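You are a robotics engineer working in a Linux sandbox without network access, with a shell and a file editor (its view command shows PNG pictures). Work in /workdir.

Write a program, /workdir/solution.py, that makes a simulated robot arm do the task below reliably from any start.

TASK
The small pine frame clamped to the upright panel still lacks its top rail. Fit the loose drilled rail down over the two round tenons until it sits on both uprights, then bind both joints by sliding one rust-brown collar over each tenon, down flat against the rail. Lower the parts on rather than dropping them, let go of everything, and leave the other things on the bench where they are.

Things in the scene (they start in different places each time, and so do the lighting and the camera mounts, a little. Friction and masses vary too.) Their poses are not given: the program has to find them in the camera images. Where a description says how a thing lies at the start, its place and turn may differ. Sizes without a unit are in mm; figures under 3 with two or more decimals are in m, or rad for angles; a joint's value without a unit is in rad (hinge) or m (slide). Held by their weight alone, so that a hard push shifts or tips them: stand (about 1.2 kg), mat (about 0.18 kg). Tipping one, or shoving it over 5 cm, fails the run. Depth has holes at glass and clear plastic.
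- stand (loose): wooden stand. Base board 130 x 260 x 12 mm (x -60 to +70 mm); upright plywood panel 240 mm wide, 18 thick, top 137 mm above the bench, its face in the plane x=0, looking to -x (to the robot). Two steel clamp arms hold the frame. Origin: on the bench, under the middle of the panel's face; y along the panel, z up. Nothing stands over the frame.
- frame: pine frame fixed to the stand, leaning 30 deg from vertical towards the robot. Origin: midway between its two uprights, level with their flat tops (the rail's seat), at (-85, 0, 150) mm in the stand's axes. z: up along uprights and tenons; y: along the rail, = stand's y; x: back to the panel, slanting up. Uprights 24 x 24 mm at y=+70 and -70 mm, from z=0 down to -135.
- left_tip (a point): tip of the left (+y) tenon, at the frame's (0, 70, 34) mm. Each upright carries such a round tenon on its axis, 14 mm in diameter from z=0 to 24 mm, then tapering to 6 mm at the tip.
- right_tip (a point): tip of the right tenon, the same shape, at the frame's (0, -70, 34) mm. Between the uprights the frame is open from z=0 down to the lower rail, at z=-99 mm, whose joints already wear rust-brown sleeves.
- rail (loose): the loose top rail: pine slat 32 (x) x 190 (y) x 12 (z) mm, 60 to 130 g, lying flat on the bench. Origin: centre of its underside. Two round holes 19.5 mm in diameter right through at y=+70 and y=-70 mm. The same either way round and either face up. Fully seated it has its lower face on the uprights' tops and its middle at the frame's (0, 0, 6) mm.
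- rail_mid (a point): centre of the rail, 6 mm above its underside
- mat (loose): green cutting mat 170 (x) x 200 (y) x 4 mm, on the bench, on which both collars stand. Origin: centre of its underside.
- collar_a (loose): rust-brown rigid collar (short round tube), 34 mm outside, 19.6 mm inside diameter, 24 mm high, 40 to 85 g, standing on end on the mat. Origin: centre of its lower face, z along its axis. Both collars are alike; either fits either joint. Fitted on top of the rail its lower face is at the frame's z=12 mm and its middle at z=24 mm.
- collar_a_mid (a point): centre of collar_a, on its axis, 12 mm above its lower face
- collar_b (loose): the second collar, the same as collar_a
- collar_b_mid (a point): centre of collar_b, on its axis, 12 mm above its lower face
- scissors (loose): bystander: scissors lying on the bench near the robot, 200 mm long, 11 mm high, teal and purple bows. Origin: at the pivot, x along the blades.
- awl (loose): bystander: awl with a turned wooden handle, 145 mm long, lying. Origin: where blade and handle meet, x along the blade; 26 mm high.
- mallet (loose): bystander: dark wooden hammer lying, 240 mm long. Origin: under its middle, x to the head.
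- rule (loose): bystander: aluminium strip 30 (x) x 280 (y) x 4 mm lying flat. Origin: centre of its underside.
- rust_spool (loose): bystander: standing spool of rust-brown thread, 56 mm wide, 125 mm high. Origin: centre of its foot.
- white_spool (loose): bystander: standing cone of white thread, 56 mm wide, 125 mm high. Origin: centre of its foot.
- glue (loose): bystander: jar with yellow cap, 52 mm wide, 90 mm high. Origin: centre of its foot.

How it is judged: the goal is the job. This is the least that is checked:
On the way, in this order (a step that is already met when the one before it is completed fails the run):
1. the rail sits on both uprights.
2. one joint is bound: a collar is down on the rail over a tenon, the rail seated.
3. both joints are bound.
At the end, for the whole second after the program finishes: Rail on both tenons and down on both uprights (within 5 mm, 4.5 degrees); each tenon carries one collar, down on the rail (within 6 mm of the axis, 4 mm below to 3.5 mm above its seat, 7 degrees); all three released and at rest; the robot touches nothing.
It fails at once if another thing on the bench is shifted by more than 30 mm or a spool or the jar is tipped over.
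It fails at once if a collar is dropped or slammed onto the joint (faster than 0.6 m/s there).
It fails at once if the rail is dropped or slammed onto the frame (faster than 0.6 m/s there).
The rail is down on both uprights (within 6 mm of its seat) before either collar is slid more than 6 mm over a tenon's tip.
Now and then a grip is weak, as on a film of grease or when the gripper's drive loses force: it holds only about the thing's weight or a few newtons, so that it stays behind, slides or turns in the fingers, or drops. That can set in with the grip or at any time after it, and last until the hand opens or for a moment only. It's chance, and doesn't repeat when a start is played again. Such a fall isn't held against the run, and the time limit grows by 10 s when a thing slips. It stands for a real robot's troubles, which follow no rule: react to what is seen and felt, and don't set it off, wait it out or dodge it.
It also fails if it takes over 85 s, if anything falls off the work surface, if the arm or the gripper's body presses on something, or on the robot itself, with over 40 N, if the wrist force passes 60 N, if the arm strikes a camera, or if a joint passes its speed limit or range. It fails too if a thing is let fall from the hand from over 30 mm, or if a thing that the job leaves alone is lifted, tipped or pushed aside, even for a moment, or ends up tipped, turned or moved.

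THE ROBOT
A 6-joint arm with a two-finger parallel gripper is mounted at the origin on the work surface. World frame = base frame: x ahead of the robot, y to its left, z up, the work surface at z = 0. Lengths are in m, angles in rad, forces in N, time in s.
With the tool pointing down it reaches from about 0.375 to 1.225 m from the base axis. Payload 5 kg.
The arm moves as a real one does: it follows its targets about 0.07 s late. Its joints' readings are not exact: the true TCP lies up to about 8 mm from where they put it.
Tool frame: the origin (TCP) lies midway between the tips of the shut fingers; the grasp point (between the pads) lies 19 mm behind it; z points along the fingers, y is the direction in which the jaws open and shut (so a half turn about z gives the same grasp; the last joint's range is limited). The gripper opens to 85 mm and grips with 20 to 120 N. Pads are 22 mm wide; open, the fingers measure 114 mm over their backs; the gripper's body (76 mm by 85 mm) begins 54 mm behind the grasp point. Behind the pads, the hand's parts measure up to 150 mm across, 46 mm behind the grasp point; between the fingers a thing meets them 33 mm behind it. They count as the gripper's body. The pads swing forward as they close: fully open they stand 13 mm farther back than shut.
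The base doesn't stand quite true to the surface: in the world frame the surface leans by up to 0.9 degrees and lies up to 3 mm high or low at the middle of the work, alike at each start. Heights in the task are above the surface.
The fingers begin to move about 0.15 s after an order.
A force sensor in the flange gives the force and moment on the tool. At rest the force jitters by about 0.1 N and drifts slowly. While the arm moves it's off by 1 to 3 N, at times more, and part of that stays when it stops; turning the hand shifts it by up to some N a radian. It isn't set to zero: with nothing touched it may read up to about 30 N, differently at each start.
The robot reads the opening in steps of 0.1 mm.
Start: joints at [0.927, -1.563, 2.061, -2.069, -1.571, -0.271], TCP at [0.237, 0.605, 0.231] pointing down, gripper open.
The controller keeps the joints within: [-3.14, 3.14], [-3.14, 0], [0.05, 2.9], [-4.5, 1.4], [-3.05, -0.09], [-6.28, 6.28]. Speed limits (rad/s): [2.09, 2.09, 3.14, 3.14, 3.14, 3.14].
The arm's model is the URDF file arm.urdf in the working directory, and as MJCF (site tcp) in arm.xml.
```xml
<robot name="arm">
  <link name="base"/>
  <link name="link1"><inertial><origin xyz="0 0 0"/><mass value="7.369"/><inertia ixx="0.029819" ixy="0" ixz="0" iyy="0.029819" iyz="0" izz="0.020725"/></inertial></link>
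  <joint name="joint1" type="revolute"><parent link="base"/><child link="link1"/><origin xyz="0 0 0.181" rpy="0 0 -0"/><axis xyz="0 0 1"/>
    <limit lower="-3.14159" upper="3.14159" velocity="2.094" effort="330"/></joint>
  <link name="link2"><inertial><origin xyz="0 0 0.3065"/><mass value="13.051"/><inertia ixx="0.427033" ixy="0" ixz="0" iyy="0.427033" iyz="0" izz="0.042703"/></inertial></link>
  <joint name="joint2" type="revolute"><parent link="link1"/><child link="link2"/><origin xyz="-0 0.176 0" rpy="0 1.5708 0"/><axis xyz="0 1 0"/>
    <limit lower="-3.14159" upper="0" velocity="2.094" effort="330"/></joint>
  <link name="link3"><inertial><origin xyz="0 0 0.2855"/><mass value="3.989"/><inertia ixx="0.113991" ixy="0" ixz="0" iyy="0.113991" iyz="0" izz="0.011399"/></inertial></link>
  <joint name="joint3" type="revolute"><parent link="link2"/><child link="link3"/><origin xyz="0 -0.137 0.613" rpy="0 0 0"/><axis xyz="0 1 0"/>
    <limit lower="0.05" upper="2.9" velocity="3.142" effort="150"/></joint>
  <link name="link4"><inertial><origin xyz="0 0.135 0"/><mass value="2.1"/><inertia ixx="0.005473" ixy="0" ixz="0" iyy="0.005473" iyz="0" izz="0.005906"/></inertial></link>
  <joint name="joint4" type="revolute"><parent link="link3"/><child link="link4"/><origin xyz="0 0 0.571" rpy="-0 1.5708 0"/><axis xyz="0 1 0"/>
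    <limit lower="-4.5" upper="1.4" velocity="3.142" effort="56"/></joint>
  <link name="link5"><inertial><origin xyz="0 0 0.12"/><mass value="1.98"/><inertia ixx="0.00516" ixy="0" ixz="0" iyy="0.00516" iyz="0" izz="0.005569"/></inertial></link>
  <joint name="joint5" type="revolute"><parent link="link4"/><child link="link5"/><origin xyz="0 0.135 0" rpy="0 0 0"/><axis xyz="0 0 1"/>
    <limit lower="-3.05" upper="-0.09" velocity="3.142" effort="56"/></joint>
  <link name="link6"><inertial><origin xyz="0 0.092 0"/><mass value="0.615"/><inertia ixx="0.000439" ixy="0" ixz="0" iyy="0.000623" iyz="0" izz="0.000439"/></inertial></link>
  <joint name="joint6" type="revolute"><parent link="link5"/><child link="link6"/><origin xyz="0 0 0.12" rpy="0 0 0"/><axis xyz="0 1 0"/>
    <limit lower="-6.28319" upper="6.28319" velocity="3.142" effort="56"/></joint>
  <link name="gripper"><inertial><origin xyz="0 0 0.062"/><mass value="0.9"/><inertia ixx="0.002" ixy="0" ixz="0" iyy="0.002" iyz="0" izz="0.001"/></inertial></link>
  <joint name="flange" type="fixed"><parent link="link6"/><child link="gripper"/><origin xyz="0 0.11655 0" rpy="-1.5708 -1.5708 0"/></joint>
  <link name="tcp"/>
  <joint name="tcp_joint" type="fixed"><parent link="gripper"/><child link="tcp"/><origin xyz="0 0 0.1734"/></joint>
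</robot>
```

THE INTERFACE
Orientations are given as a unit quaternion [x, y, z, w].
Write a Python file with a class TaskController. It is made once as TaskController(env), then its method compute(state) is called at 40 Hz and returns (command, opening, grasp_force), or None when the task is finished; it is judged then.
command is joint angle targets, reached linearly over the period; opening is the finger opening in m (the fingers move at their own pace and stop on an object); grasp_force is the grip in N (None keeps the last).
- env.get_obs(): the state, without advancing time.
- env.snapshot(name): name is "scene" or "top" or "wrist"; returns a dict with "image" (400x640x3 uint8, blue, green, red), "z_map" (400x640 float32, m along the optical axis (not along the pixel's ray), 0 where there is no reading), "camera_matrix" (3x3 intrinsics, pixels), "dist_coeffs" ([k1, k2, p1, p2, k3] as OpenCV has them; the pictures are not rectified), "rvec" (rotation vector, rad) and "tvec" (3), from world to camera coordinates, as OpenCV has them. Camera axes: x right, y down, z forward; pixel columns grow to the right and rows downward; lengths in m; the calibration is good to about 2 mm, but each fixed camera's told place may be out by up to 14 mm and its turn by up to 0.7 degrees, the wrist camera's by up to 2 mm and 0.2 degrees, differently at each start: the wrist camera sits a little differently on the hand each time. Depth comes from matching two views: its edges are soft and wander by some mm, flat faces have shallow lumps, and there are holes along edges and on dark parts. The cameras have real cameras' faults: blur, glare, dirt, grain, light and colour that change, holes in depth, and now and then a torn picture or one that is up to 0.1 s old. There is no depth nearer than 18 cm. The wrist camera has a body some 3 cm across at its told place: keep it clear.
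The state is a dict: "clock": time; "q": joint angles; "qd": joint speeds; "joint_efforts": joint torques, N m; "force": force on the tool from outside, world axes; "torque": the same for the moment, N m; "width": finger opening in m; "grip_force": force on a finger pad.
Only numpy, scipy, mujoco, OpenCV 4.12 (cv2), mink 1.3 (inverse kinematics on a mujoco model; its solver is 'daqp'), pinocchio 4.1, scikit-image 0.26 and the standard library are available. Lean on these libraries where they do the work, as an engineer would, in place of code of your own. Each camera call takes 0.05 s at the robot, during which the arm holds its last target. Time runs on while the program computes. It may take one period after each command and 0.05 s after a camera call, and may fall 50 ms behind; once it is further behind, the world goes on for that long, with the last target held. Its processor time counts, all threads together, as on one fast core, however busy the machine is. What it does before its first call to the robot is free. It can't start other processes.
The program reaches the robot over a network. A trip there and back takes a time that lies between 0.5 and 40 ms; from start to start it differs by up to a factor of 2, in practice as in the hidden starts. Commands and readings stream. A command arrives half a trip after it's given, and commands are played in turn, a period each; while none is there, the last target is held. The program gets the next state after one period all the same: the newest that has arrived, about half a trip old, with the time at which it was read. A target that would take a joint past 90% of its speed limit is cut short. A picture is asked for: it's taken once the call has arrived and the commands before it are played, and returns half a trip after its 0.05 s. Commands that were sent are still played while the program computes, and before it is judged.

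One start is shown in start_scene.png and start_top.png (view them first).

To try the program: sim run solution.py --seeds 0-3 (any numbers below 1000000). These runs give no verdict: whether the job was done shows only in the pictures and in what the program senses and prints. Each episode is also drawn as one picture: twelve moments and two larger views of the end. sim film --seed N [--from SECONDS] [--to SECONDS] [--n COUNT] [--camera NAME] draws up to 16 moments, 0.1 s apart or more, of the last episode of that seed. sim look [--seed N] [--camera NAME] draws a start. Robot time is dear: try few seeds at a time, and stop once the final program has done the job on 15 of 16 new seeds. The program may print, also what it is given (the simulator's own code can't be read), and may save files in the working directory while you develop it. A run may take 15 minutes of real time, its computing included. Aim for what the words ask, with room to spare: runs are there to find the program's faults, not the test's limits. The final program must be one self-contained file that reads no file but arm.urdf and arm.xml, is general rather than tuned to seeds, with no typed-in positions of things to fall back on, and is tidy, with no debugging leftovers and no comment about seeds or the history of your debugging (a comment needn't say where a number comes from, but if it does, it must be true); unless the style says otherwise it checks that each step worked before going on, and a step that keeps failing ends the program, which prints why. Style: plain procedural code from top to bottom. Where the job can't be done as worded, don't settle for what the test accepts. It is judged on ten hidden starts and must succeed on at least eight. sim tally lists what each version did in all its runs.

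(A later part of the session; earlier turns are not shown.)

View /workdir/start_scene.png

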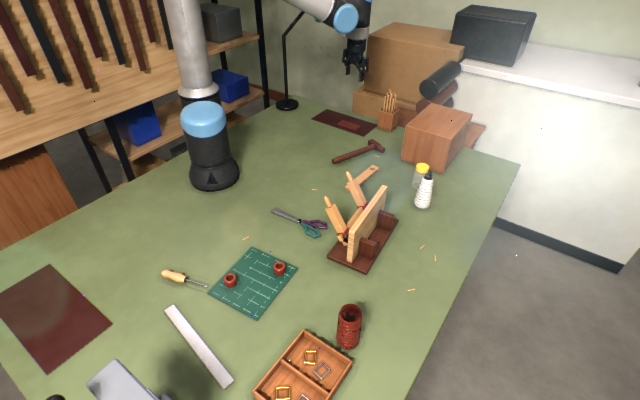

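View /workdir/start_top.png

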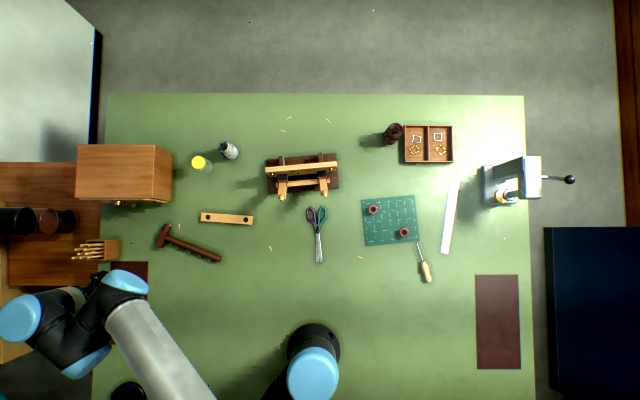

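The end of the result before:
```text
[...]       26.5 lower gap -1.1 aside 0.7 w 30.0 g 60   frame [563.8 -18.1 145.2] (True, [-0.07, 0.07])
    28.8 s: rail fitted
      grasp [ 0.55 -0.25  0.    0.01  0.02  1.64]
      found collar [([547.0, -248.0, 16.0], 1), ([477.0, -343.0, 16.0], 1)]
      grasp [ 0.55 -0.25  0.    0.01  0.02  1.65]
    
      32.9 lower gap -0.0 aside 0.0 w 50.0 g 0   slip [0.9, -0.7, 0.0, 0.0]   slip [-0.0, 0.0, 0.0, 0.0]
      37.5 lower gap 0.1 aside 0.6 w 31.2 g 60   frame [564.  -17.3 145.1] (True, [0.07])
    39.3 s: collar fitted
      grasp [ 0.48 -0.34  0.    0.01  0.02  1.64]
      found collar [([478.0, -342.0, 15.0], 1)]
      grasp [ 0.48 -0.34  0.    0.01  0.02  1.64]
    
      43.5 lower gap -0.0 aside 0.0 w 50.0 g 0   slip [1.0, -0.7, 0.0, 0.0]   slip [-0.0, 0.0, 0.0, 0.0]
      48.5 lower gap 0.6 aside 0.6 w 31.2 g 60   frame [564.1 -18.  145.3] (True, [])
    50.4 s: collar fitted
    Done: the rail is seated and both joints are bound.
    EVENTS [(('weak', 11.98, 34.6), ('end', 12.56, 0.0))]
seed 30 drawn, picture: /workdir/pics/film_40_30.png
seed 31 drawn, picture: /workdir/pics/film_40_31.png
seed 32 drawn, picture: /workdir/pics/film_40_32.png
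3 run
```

View /workdir/pics/film_40_31.png

```bash
cd /workdir; sed -n '150,330p' solution.py
```

```bash
cd /workdir; sed -n '330,800p' solution.py
```

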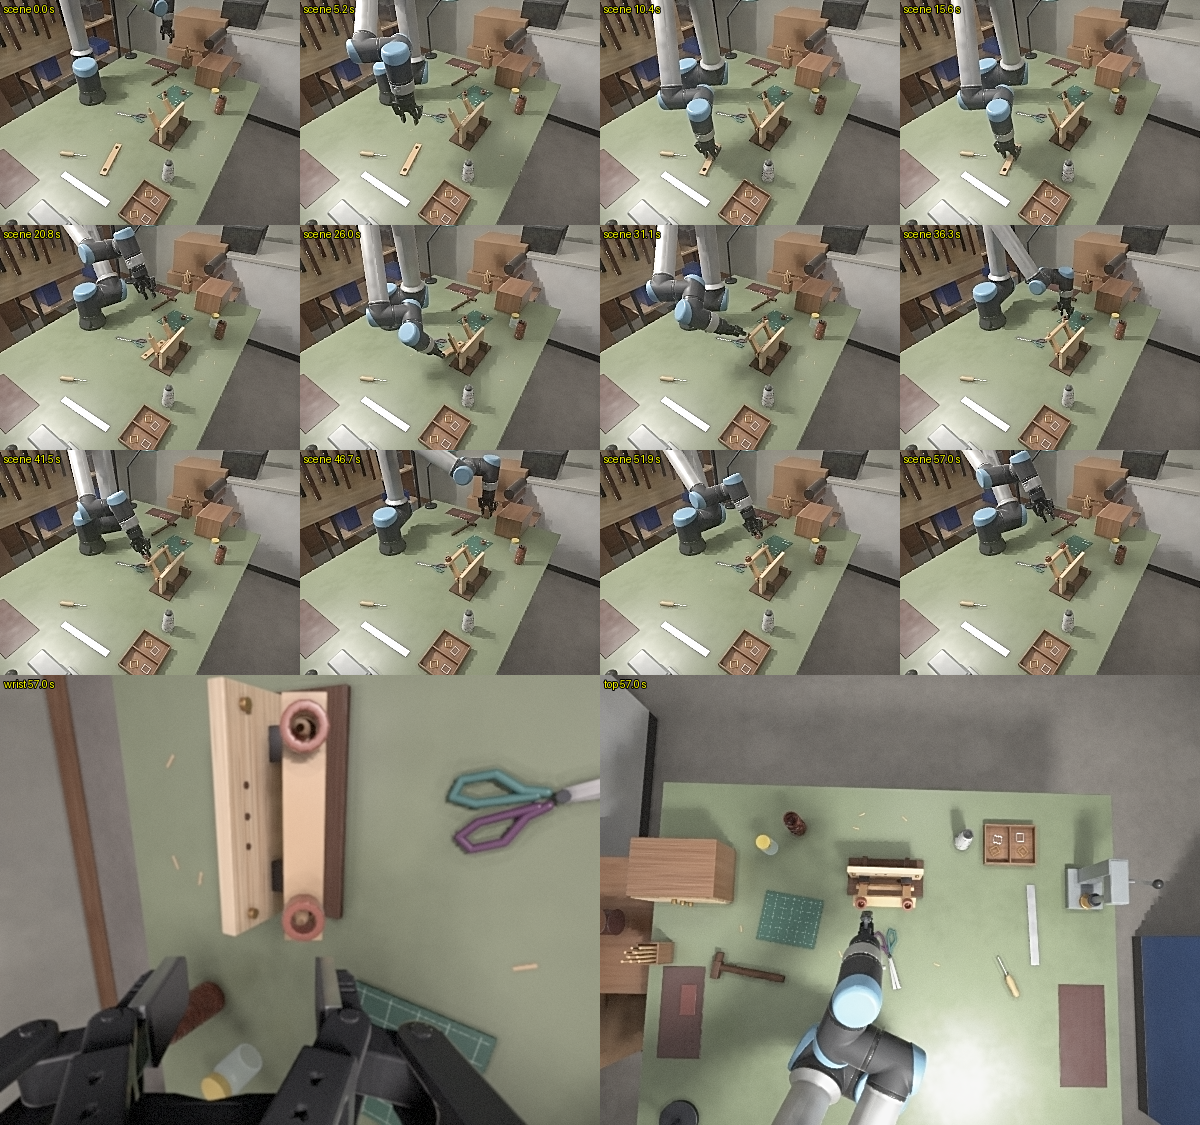

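```text

def segment(start, stop, count):
    """Points and tangents along a straight edge."""
    return np.stack([np.linspace(start, stop, count),
                     np.tile(unit(np.subtract(stop, start)), (count, 1))], axis=1)


# `outline` is the edges the camera sees when it is on the held part's +x side. `spins` are the turns
# about z that leave the part looking the same. `grips` are (offset along x, lean of the hand).
RAIL = SimpleNamespace(
    name="rail", distance=rail_distance, half=RAIL_HALF[2], width=2 * RAIL_HALF[1], seat=0.006,
    spins=[0.0, np.pi], grips=[(0.0, 0.0), (0.015, 0.0), (0.03, 0.0), (0.05, 0.0), (0.075, 0.3), (0.075, 0.6)],
    outline=np.vstack([arc((TENON_Y, 0, 0.006), HOLE_R, 32),
                       segment((0.095, -0.014, 0.006), (0.095, 0.014, 0.006), 16),
                       segment((0.030, 0.016, 0.006), (0.092, 0.016, 0.006), 20),
                       segment((0.030, -0.016, 0.006), (0.092, -0.016, 0.006), 20)]))
COLLAR = SimpleNamespace(
    name="collar", distance=collar_distance, half=COLLAR_HALF, width=2 * COLLAR_R, seat=0.024,
    spins=np.arange(16) * np.pi / 8, grips=[(0.0, 0.0), (0.0, 0.4), (0.0, 0.85)],
    outline=np.vstack([arc((0, 0, 0.011), 0.0167, 40),      # the rims are rounded, so they look a little small
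                       arc((0, 0, 0.011), BORE_R, 32),
                       arc((0, 0, -0.011), 0.0167, 14, -1.0, 0.8)]))


# ---------------------------------------------------------------- moving

def solve_ik(bot, T, q):
    """Joint angles near q that put the tool at T, or None."""
    bot.arm.update(q)
    bot.task.set_target(mink.SE3.from_matrix(T))
    for _ in range(25):
        step = mink.solve_ik(bot.arm, [bot.task], 1.0, "daqp", 1e-6)
        bot.arm.integrate_inplace(step / max(1.0, 2 * np.abs(step).max()), 1.0)
        if np.abs(step).max() < 1e-3:
            return bot.arm.q.copy() if np.abs(bot.task.compute_error(bot.arm)).max() < 1e-3 else None
    return None


def joints_for(bot, T, q):
    q = solve_ik(bot, T, q)
    if q is None:
        raise GiveUp(f"the arm cannot reach {T[:3, 3].round(3)}")
    return q


def reachable(bot, T):
    """Whether the arm gets there without folding so far that it might touch itself."""
    q = solve_ik(bot, T, bot.q)
    return q is not None and q[2] < 2.72


def to_coordinates(T):
    """Position, tilt and heading of the tool."""
    tilt = tilt_to(-T[:3, 2])
    x_axis = turn(*-tilt) @ T[:3, 0]
    return np.r_[T[:3, 3], tilt[:2], np.arctan2(x_axis[1], x_axis[0])]


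def from_coordinates(c):
    return pose(turn(c[3], c[4]) @ turn(z=c[5]) @ TOOL_DOWN, c[:3])


def raised(T):
    return shift(z=max(0.0, SAFE_HEIGHT - T[2, 3])) @ T


def wait(bot, seconds):
    for _ in range(round(seconds / PERIOD)):
        yield bot.q, bot.opening, GRIP_FORCE


def step_to(bot, T):
    bot.target, bot.q = T, joints_for(bot, T, bot.q)
    yield from wait(bot, PERIOD)


def move(bot, *poses):
    """Go through the poses in straight minimum-jerk legs that overlap a little at the corners."""
    stops = np.array([to_coordinates(T) for T in (bot.target, *poses)])
    legs = np.diff(stops, axis=0)
    q, times = bot.q, []
    for stop, leg in zip(stops, legs):
        leg[5] = (leg[5] + np.pi) % (2 * np.pi) - np.pi
        if abs(q[5] - leg[5]) > 4.7:    # the short way round would wind up the last joint
            leg[5] -= 2 * np.pi * np.sign(leg[5])
        travel = np.zeros(6)
        for share in (0.25, 0.5, 0.75, 1.0):
            q, before = joints_for(bot, from_coordinates(stop + share * leg), q), q
            travel = np.maximum(travel, 4 * np.abs(q - before))
        times.append(max(1.875 * (travel / JOINT_SPEED).max(), 2 * np.linalg.norm(leg[:3]) ** 0.5,
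                         np.linalg.norm(leg[3:]) ** 0.5, PERIOD))
    times = np.array(times)
    starts = np.r_[0, np.cumsum(times[:-1] - 0.4 * np.minimum(times[:-1], times[1:]))]
    first_force, pressing = np.array(bot.state["force"]), 0
    for t in np.arange(PERIOD, starts[-1] + times[-1] + PERIOD, PERIOD):
        s = np.clip((t - starts) / times, 0, 1)
        yield from step_to(bot, from_coordinates(stops[0] + s ** 3 * (10 - 15 * s + 6 * s * s) @ legs))
        pressing = pressing + 1 if np.linalg.norm(bot.state["force"] - first_force) > CRASH_FORCE else 0
        if pressing > 2:
            raise GiveUp("the hand ran into something")


def lower(bot, goal, axis, beyond=0.0):
    """Go slowly down the axis to the goal or a little beyond, giving way to sideways force.

    Stops on contact, or if the fingers close on nothing. Returns the distance left to the goal.
    """
    readings = []
    yield from wait(bot, 0.1)
    for _ in range(4):
        yield from wait(bot, PERIOD)
        readings.append(bot.state["force"])
    zero, width = np.mean(readings, axis=0), bot.state["width"]
    gap, aside = (bot.target[:3, 3] - goal[:3, 3]) @ axis, np.zeros(3)
    while gap > -beyond and bot.state["width"] > width - 0.004 and not hand_empty(bot):
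        force, speed = bot.state["force"] - zero, np.clip(4 * gap, 0.006, 0.027)
        if force @ axis > TOUCH_FORCE:
            yield from step_to(bot, shift(*speed * LAG * axis) @ bot.target)    # take back the overrun
            break
        sideways = force - (force @ axis) * axis
        aside += unit(sideways) * np.clip(np.linalg.norm(sideways) - 1.5, 0, 5) * 0.003 * PERIOD
        gap -= speed * PERIOD
        yield from step_to(bot, shift(*(gap * axis + aside)) @ goal)
    return gap


def holding(bot, kind):
    return abs(bot.state["width"] - kind.width) < 0.006


def hand_empty(bot):
    return bot.state["width"] < 0.005


def let_go(bot):
    bot.opening = OPENING
    for _ in range(60):
        yield from wait(bot, PERIOD)
        if bot.state["width"] > OPENING - 0.004:
            return
    raise GiveUp("the hand does not open")


# ---------------------------------------------------------------- seeing in depth

def camera_pose(shot):
    return np.linalg.inv(pose(turn(*np.ravel(shot["rvec"])), np.ravel(shot["tvec"])))


def aim(bot, R, point, distance):
    """Tool pose that shows the point in the middle of the part of the picture above the fingers."""
    return raised(pose(R, point - R @ apply(bot.camera, distance * unit(np.array([0, -0.18, 1])))))


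def find_bench(points):
    """A pose whose xy plane is the work surface."""
    A = np.c_[points[:, :2], np.ones(len(points))]
    plane = np.zeros(3)
    for gate in (0.03, 0.01, 0.005, 0.003, 0.002):
        flat = np.abs(A @ plane - points[:, 2]) < gate
        plane = np.linalg.lstsq(A[flat], points[flat, 2], rcond=None)[0]
    return pose(turn(*tilt_to(np.array([-plane[0], -plane[1], 1.0]))), (0, 0, plane[2]))


def look(bot):
    """Let the arm settle and take a picture: for each pixel a point, its height and its colour."""
    yield from wait(bot, 0.25)
    shot = bot.env.snapshot("wrist")
    camera, valid = camera_pose(shot), shot["z_map"] > 0
    points = apply(camera, bot.rays * shot["z_map"][..., None])
    bench = find_bench(thin(points[valid], 5000))
    return SimpleNamespace(eye=camera[:3, 3], bench=bench, points=points, colour=cv2.blur(shot["image"], (3, 3)),
                           height=np.where(valid, local(bench, points)[..., 2], -np.inf))


def blobs(view, mask, least):
    """The points of each connected patch of the mask that has at least so many pixels."""
    joined = cv2.morphologyEx(mask.astype(np.uint8), cv2.MORPH_CLOSE, np.ones((3, 3)))
    labels, points = cv2.connectedComponents(joined)[1][mask], view.points[mask]
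    return [points[labels == i] for i in np.flatnonzero(np.bincount(labels) >= least)]
```

```text


def fit(distance, T, points, gates, freedoms=6):
    """Refine the pose of a shape on the points that lie within each gate of its surface in turn."""
    def nudge(x):
        step = np.r_[x, np.zeros(6 - freedoms)]
        return pose(turn(*10 * step[3:]), step[:3])

    for gate in gates:
        near = local(T, points)
        near = near[np.abs(distance(near)) < gate]
        if len(near) < 20:
            break
        T = T @ nudge(least_squares(lambda x: distance(local(nudge(x), near)), np.zeros(freedoms),
                                    loss="cauchy", f_scale=gate / 4, x_scale=1e-3, ftol=1e-3, max_nfev=12).x)
    return T


def misfit(distance, T, points):
    return np.minimum(np.abs(distance(local(T, points))), 0.004).mean()


def fit_frame(view, guess):
    """The frame's pose near the guess, or None if the stand's shape is not there."""
    points = view.points[view.height > 0.008]
    points = points[np.linalg.norm(points - guess[:3, 3], axis=1) < 0.23]
    x, _, z = local(guess, points).T
    upper = (z > -0.05) & (x < 0.025)
    points = np.vstack([thin(points[upper], 1000), thin(points[~upper], 1000)])
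    frame = fit(stand_distance, guess, points, (0.012, 0.004, 0.002))
    on_surface = np.abs(stand_distance(local(frame, points))) < 0.002
    return frame if on_surface.sum() > 450 and angle_between(frame, guess) < 0.15 else None


def find_frame(view):
    """Find the bare frame by its tenons: two small high spots the right distance apart."""
    tops = [b.mean(axis=0) for b in blobs(view, view.height > 0.158, 15) if np.ptp(b, axis=0).max() < 0.06]
    for left, right in product(tops, tops):
        span = left - right
        if span[1] > 0 and abs(np.linalg.norm(span) - 2 * TENON_Y) < 0.012:
            R = axes(view.bench[:3, 2], np.cross(span, UP)) @ FRAME_ON_STAND[:3, :3]
            frame = fit_frame(view, pose(R, (left + right) / 2 - R @ (0.003, 0, 0.02)))
            if frame is not None:
                return frame
    return None


def fit_rail(view, points):
    """The pose of the rail that these points show, or None if they show something else."""
    centre = points.mean(axis=0)
    along, _, normal = np.linalg.svd(points - centre, full_matrices=False)[2]
    if abs(normal @ unit(view.eye - centre)) < 0.4:
        return None     # seen edge on: the smear behind a step in depth
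    T = pose(axes(normal * np.sign(normal[2]), along), centre)
    low, high = np.percentile(local(T, points), [1, 99], axis=0)
    if not (0.165 < high[0] - low[0] < 0.205 and 0.024 < high[1] - low[1] < 0.045):
        return None
    T = fit(rail_distance, T @ shift(*(low + high)[:2] / 2, -RAIL.half), points, (0.008, 0.004))
    if misfit(rail_distance, T, points) > MAX_MISFIT:
        return None
    # So narrow a face shows its roll poorly: take a small one to be none.
    roll = np.arcsin(T[:3, 1] @ view.bench[:3, 2])
    return T @ pose(turn(x=-roll)) if abs(roll) < 0.06 else T


def fit_collar(view, points, frame):
    """The pose of the collar that these points show, on end or tipped over, or None."""
    low, high = np.percentile(points, [3, 97], axis=0)
    if not (0.016 < min((high - low)[:2]) and 0.024 < max(high - low) < 0.046):
        return None
    top, up = np.r_[(low + high)[:2] / 2, high[2]], view.bench[:3, 2]
    x, y, z = local(frame, top)
    if local(view.bench, top)[2] > 0.052 and not (abs(x) < 0.05 and abs(y) < 0.11 and z > 0):
        return None     # neither on the bench nor on top of the frame: a sleeve, a spool or the jar
    T = fit(collar_distance, pose(view.bench[:3, :3], top - COLLAR_HALF * up), points, (0.008, 0.004), 3)
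    on_end = misfit(collar_distance, T, points)
    if on_end > 0.001:
        lying = [pose(turn(z=a) @ turn(y=np.pi / 2), top - COLLAR_R * up) for a in np.arange(3) * np.pi / 3]
        tipped = min((fit(collar_distance, guess, points, (0.012, 0.004), 5) for guess in [T, *lying]),
                     key=lambda option: misfit(collar_distance, option, points))
        if misfit(collar_distance, tipped, points) < 0.75 * on_end:
            T = tipped
    cosine = min(1.0, abs(T[:3, 2] @ up))
    lowest = local(view.bench, T[:3, 3])[2] - COLLAR_HALF * cosine - COLLAR_R * np.sqrt(1 - cosine ** 2)
    return T if lowest > -0.005 and misfit(collar_distance, T, points) < MAX_MISFIT else None


def find_parts(view, scene, kind):
    """Poses of the loose parts of this kind in view, the one nearest the frame first."""
    blue, green, red = cv2.split(view.colour.astype(np.int16))
    if kind is RAIL:
        mask = (view.height > 0.007) & (red > green + 3) & (green > blue)
    else:
        mask = (view.height > 0.016) & (red > green + 3)
    on_frame = local(scene.frame, view.points[mask])
    loose = stand_distance(on_frame) > 0.005
    for fitted_kind, T in scene.fitted:
        loose &= fitted_kind.distance(local(T, on_frame)) > 0.008
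    mask[mask] = loose
    patches = [thin(b, 600) for b in blobs(view, mask, 60)]
    found = [fit_rail(view, b) if kind is RAIL else fit_collar(view, b, scene.frame) for b in patches]
    return sorted((T for T in found if T is not None), key=lambda T: np.linalg.norm((T - scene.frame)[:3, 3]))


def level_at(points, y, inner, outer):
    """Height over the rail's seat of what lies in a ring round this place, or nan."""
    radius = np.hypot(points[:, 0] - SAG, points[:, 1] - y)
    z = points[(radius > inner) & (radius < outer) & (np.abs(points[:, 2] - 0.03) < 0.05), 2]
    return np.percentile(z, 70) if len(z) > 25 else np.nan


# ---------------------------------------------------------------- seeing the part in the hand

def edge_scorer(bot, kind, held):
    """Take a picture. Returns a function that rates slips (x, y, z, turn about y) of the held part
    by how well its outline then lies on edges of brightness or colour."""
    K = bot.lens[0]
    image = np.sqrt(cv2.undistort(bot.env.snapshot("wrist")["image"], *bot.lens).astype(np.float32))
    opponent = np.array([[0.33, 0.33, 0.33], [0, -1.5, 1.5], [1, -0.5, -0.5]])
    image = cv2.GaussianBlur(cv2.transform(image, opponent), (0, 0), 1.2)
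    slopes = cv2.Sobel(image, -1, 1, 0, scale=1 / 8), cv2.Sobel(image, -1, 0, 1, scale=1 / 8)

    def pixels(points):
        seen = local(bot.camera, points + held[:3, 3]) @ K.T
        return (seen[..., :2] / seen[..., 2:]).astype(np.float32)

    points, tangents = (kind.outline @ held[:3, :3].T).transpose(1, 0, 2)
    along = pixels(points + 0.001 * tangents) - pixels(points)
    along /= np.linalg.norm(along, axis=1, keepdims=True)

    def score(slips):
        turns = Rotation.from_rotvec(slips[:, 3:] * (0, 1, 0)).as_matrix()
        at = pixels(points @ turns.transpose(0, 2, 1) + slips[:, None, :3])
        du, dv = (cv2.remap(slope, at, None, cv2.INTER_LINEAR) for slope in slopes)
        strength = np.linalg.norm(du * along[:, 1:] - dv * along[:, :1], axis=2)
        return (strength / (strength + 0.3)).mean(axis=1)

    return score


def measure_held(bot, kind, held, low, high):
    """The part's pose in the tool frame, sought within these slips of `held`; None if not made out.

    A slip must pay for its size with a better score, or grain and shadows would pass for slips.
    """
    step = np.array([0.001, 0.001, 0.002, 0.06])
    price = 0.005 * np.array([1000, 0, 1000, 50])
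    grid = np.array(list(product(*map(np.arange, low, high + step / 2, step))))
    around = np.array(list(product((0, -1, 1), repeat=4))) * step * np.less(low, high)
    for _ in range(2):
        score = edge_scorer(bot, kind, held)
        scores = score(grid)
        slip = grid[np.argmax(scores - np.linalg.norm(grid * price, axis=1))]
        for size in 0.7 ** np.arange(1, 8):
            trials = slip + size * around
            slip = trials[np.argmax(score(trials) - np.linalg.norm(trials * price, axis=1))]
        if score(slip[None])[0] > np.median(scores) + 0.1:
            return pose(turn(y=slip[3]) @ held[:3, :3], held[:3, 3] + slip[:3])
    return None


def held_at_grasp(bot, kind, planned):
    """Where closing the jaws has put the part."""
    return measure_held(bot, kind, planned, (-0.008, -0.004, 0, 0), (0.008, 0.004, 0, 0))


def held_now(bot, kind, held):
    """Where the part is now: it may have slid or turned between the pads."""
    return measure_held(bot, kind, held, (-0.010, 0, -0.010, -0.24), (0.010, 0, 0.018, 0.24))


# ---------------------------------------------------------------- planning

def hand_on_part(kind, offset, lean):
    """Tool pose in the part's axes, leaning towards +x, the fingertips just above its lower face."""
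    height = TIP_GAP + PAD_HALF * np.sin(lean)
    x = offset - np.tan(lean) * (1.25 * kind.half - height)
    return pose(turn(y=lean) @ TOOL_DOWN, (x, 0, height - kind.half))


def clearance(tool, obstacles):
    """Room between the hand's way in and the obstacles, overlooking a few stray points."""
    points = local(tool, obstacles)
    room = np.min([box_distance(points, (low + high) / 2, (high - low) / 2) for low, high in HAND_BOXES], axis=0)
    return np.sort(np.r_[room, np.ones(4)])[3]


def plan_grasp(bot, scene, view, kind, part):
    """Choose a grasp with room round it that needs little leaning or turning of the hand.

    Returns the part's pose, turned so that its +x faces the camera, and the tool's; or None.
    """
    underside = local(view.bench, part[:3, 3])[2] - kind.half
    points = np.vstack([scene.tall, thin(view.points[view.height > max(underside, 0) + 0.005], 12000)])
    points = points[np.linalg.norm(points - part[:3, 3], axis=1) < 0.25]
    obstacles = thin(points[kind.distance(local(part, points)) > 0.009], 4000)
    tips = [(x, y, 0) for x in (-PAD_HALF, PAD_HALF) for y in (-0.034, 0.034)]
    options = []
    for end in (1, -1):
        towards = part[:3, 0] if kind is RAIL else UP + 0.1 * scene.facing[:, 0]
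        for spin, (offset, lean) in product(kind.spins, kind.grips):
            turned = pose(axes(end * part[:3, 2], towards) @ turn(z=spin), part[:3, 3])
            tool = turned @ hand_on_part(kind, offset, lean)
            if -tool[2, 2] > 0.6 and local(view.bench, apply(tool, tips))[:, 2].min() > -0.002:
                effort = lean + 10 * offset + abs(tool[2, 1]) + 0.1 * angle_between(tool, scene.facing)
                options.append((effort, turned, tool))
    best, least = None, np.inf
    for effort, turned, tool in sorted(options, key=lambda option: option[0]):
        if effort > least:
            break
        room = clearance(tool, obstacles)
        cost = effort + 40 * max(0.0, 0.015 - room)
        if room > 0.003 and cost < least and all(reachable(bot, T) for T in (tool, way_in(tool)[0])):
            best, least = (turned, tool), cost
    return best


def way_in(tool):
    """Poses from safe height down to just short of a grasp."""
    back, short = tool @ shift(z=-0.14), tool @ shift(z=-0.028)
    return [raised(back), short] if -tool[2, 2] > 0.99 else [raised(back), back, short]


def way_out(scene, kind, part, tool):
    """Poses from just above a grasp up to safe height. Under the frame, they follow its lean."""
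    poses = way_in(tool)[::-1]
    over = local(part, scene.tall)
    over = over[over[:, 2] > 0.03] * (1, 1, 0)
    if kind is RAIL and np.sum(rail_distance(over) < 0.015) > 3:
        clear = shift(*0.16 * scene.frame[:3, 2]) @ poses[0]
        return [poses[0], clear, raised(clear)]
    return poses


def plan_seat(scene, kind, y, held, grasp):
    """The seated pose of the part that keeps the hand most upright.

    With a collar the hand faces as it did when it measured the frame. The rail is not swung round.
    """
    facing = grasp if kind is RAIL else scene.facing
    seats = [scene.frame @ pose(turn(z=np.pi / 2 + spin), (0, y, kind.seat)) for spin in kind.spins]

    def effort(seat):
        tool = seat @ np.linalg.inv(held)
        return tool[2, 2] + 0.1 * angle_between(tool, facing)

    return min(seats, key=effort)


# ---------------------------------------------------------------- the steps

def wide_view(bot, x, y, distance, lean):
    yield from move(bot, raised(bot.target), aim(bot, turn(y=-lean) @ TOOL_DOWN, np.array([x, y, 0]), distance))
    return (yield from look(bot))


def survey(bot):
    """Find the frame, the loose parts and the tall things to keep clear of."""
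    for viewpoint in SURVEYS:
        view = yield from wide_view(bot, *viewpoint)
        frame = find_frame(view)
        if frame is not None:
            break
    else:
        raise GiveUp("the frame cannot be found")
    scene = SimpleNamespace(frame=frame, fitted=[], tall=thin(view.points[view.height > 0.045], 8000))
    scene.spotted = {kind.name: find_parts(view, scene, kind) for kind in (RAIL, COLLAR)}
    # The hand faces so that its camera points away from the stand when it picks up the rail.
    on_right = any(T[1, 3] < frame[1, 3] for T in scene.spotted[RAIL.name])
    scene.facing = frame[:3, :3] @ turn(z=-np.pi / 2 if on_right else np.pi / 2) @ TOOL_DOWN
    return scene


def inspect_frame(bot, scene):
    """Measure the frame and what is fitted on it. Returns whether the rail is, and the unbound tenons."""
    yield from move(bot, raised(bot.target), aim(bot, scene.facing, apply(scene.frame, (0, 0, 0.015)), 0.31))
    for _ in range(3):
        view = yield from look(bot)
        frame = fit_frame(view, scene.frame)
        if frame is None:
            continue
        points = local(frame, view.points[view.height > 0.1])
        seated = all(abs(level_at(points, y, 0, 0.009) - 0.012) < 0.003 for y in (-0.038, 0.038))
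        bound = [y for y in (-TENON_Y, TENON_Y) if seated and abs(level_at(points, y, 0.011, 0.016) - 0.036) < 0.003]
        if seated + len(bound) >= len(scene.fitted):
            break
    else:
        raise GiveUp("the frame has moved, or a part has come off it")
    scene.frame, scene.frame_view = frame, view
    scene.fitted = [(RAIL, pose(turn(z=np.pi / 2), (SAG, 0, RAIL.seat)))] if seated else []
    scene.fitted += [(COLLAR, shift(SAG, y, COLLAR.seat)) for y in bound]
    return seated, [y for y in (-TENON_Y, TENON_Y) if y not in bound]


def close_look(bot, scene, view, kind, rough):
    """Measure a part from above or, failing that, along the frame's lean. Returns a grasp, or None."""
    grasp = plan_grasp(bot, scene, view, kind, rough)
    heading = to_coordinates(pose(scene.facing) if grasp is None else grasp[1])[5]
    for R, distance in ((turn(z=heading) @ TOOL_DOWN, 0.34), (scene.facing, 0.42)):
        viewpoint = aim(bot, R, rough[:3, 3], distance)
        if not reachable(bot, viewpoint):
            continue
        yield from move(bot, raised(bot.target), viewpoint)
        for _ in range(2):
            view = yield from look(bot)
            for part in find_parts(view, scene, kind):
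                if np.linalg.norm((part - rough)[:3, 3]) < 0.05:
                    return plan_grasp(bot, scene, view, kind, part)
    return None


def locate(bot, scene, kind):
    """Find a loose part: first where one was last seen, then all over the bench. Returns a grasp."""
    spotted, view = scene.spotted[kind.name], scene.frame_view
    for viewpoint in [None, *SURVEYS]:
        if viewpoint is not None:
            view = yield from wide_view(bot, *viewpoint)
            spotted[:] = find_parts(view, scene, kind)
        while spotted:
            grasp = yield from close_look(bot, scene, view, kind, spotted.pop(0))
            if grasp is not None:
                return grasp
    raise GiveUp(f"no loose {kind.name} can be found that the hand has room to grasp")


def set_down(bot, tool):
    """From just above, put the part back where it was picked up, and withdraw."""
    yield from lower(bot, tool, -tool[:3, 2], beyond=0.002)
    yield from let_go(bot)
    yield from move(bot, *way_in(tool)[::-1])


def pick_up(bot, kind, part, tool):
    """Grasp the part and lift it a little. Returns its pose in the tool frame."""
    yield from move(bot, *way_in(tool))
    gap = yield from lower(bot, tool, -tool[:3, 2])
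    if gap > 0.004:
        yield from move(bot, *way_in(tool)[::-1])
        raise Setback(f"the fingers met something on the way to the {kind.name}")
    if gap > 0:
        yield from move(bot, bot.target @ shift(z=-0.002))
    tool = bot.target
    bot.opening = 0.0
    yield from wait(bot, 0.6)
    held = held_at_grasp(bot, kind, np.linalg.inv(tool) @ part) if holding(bot, kind) else None
    if held is not None:
        yield from move(bot, way_in(tool)[-1])
        yield from wait(bot, 0.15)
        if holding(bot, kind) and bot.state["grip_force"] > 0.6 * GRIP_FORCE:
            return held
        if not hand_empty(bot):
            yield from set_down(bot, tool)
            raise Setback(f"the grip on the {kind.name} went weak")
    yield from let_go(bot)
    yield from move(bot, *way_in(tool)[::-1])
    raise Setback(f"the {kind.name} stayed behind")


def fit_part(bot, scene, kind, y, held, tool):
    """Carry the part over the frame, lower it onto its seat and let go."""
    axis = scene.frame[:3, 2]
    seat = plan_seat(scene, kind, y, held, tool)
    over_tips = TENON_TOP + 0.010 + kind.half - kind.seat

    def hand_at(gap):
        return shift(*gap * axis) @ seat @ np.linalg.inv(held)

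    route, high = way_out(scene, kind, tool @ held, tool), raised(hand_at(over_tips + 0.04))
    yield from move(bot, *route[1:], high, hand_at(over_tips))
    for _ in range(2):
        now = held_now(bot, kind, held) if holding(bot, kind) else None
        if now is None:
            break
        held = now
        yield from move(bot, hand_at(over_tips))
        gap = yield from lower(bot, hand_at(0), axis, beyond=0.004)
        if not holding(bot, kind):
            break
        if not -0.004 < gap < 0.004:
            # The seat was not felt where it should be: the part is stuck, or has slid in the fingers.
            now = held_now(bot, kind, held)
            held = held if now is None else now
            gap = local(seat, (bot.target @ held)[:3, 3])[2]
        if gap < 0.006:
            yield from let_go(bot)
            yield from move(bot, bot.target @ shift(z=-0.05))
            return
        yield from move(bot, hand_at(over_tips))
    yield from move(bot, high)
    if hand_empty(bot):
        yield from let_go(bot)
        raise Setback(f"the {kind.name} slipped out of the fingers")
    yield from move(bot, *route[::-1])
    yield from set_down(bot, tool)
    raise Setback(f"the {kind.name} could not be lined up with the frame")


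def start(bot):
    """Read where the arm is, and the wrist camera's mounting and lens."""
    shot = bot.env.snapshot("wrist")
    bot.q = np.array(bot.state["q"])
    bot.arm.update(bot.q)
    bot.target = bot.arm.get_transform_frame_to_world("tcp", "site").as_matrix()
    bot.camera = np.linalg.inv(bot.target) @ camera_pose(shot)
    bot.lens = np.array(shot["camera_matrix"]), np.array(shot["dist_coeffs"])
    size = shot["z_map"].shape[::-1]
    flat = cv2.initInverseRectificationMap(*bot.lens, np.eye(3), np.eye(3), size, cv2.CV_32FC2)[0]
    bot.rays = np.dstack([flat, np.ones(flat.shape[:2])])


def job(bot):
    start(bot)
    scene = yield from survey(bot)
    seated, unbound = yield from inspect_frame(bot, scene)
    setbacks = 0
    while unbound:
        kind, y = (COLLAR, unbound[0]) if seated else (RAIL, 0.0)
        done_before, held, trouble = len(scene.fitted), None, f"the {kind.name} is not on its seat"
        part, tool = yield from locate(bot, scene, kind)
        try:
            held = yield from pick_up(bot, kind, part, tool)
            yield from fit_part(bot, scene, kind, y, held, tool)
        except Setback as setback:
            trouble = setback
        if held is not None:
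            seated, unbound = yield from inspect_frame(bot, scene)
        if len(scene.fitted) > done_before:
            print(f"{bot.state['clock']:.1f} s: {kind.name} fitted")
            setbacks = 0
            continue
        print(f"{bot.state['clock']:.1f} s: {trouble}")
        setbacks += 1
        if setbacks > MAX_SETBACKS:
            raise GiveUp(f"fitting the {kind.name} keeps failing: {trouble}")
        if held is None:
            scene.spotted[kind.name].insert(0, part)
        else:
            scene.spotted[kind.name] = find_parts(scene.frame_view, scene, kind)
    print("Done: the rail is seated and both joints are bound.")


class TaskController:
    def __init__(self, env):
        self.bot = SimpleNamespace(env=env, opening=OPENING, state=None,
                                   arm=mink.Configuration(mujoco.MjModel.from_xml_path("arm.xml")),
                                   task=mink.FrameTask("tcp", "site", position_cost=1.0, orientation_cost=1.0))
        self.steps = job(self.bot)

    def compute(self, state):
        self.bot.state = state
        try:
            return next(self.steps, None)
        except GiveUp as reason:
            print("Stopped:", reason)
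            return None
```

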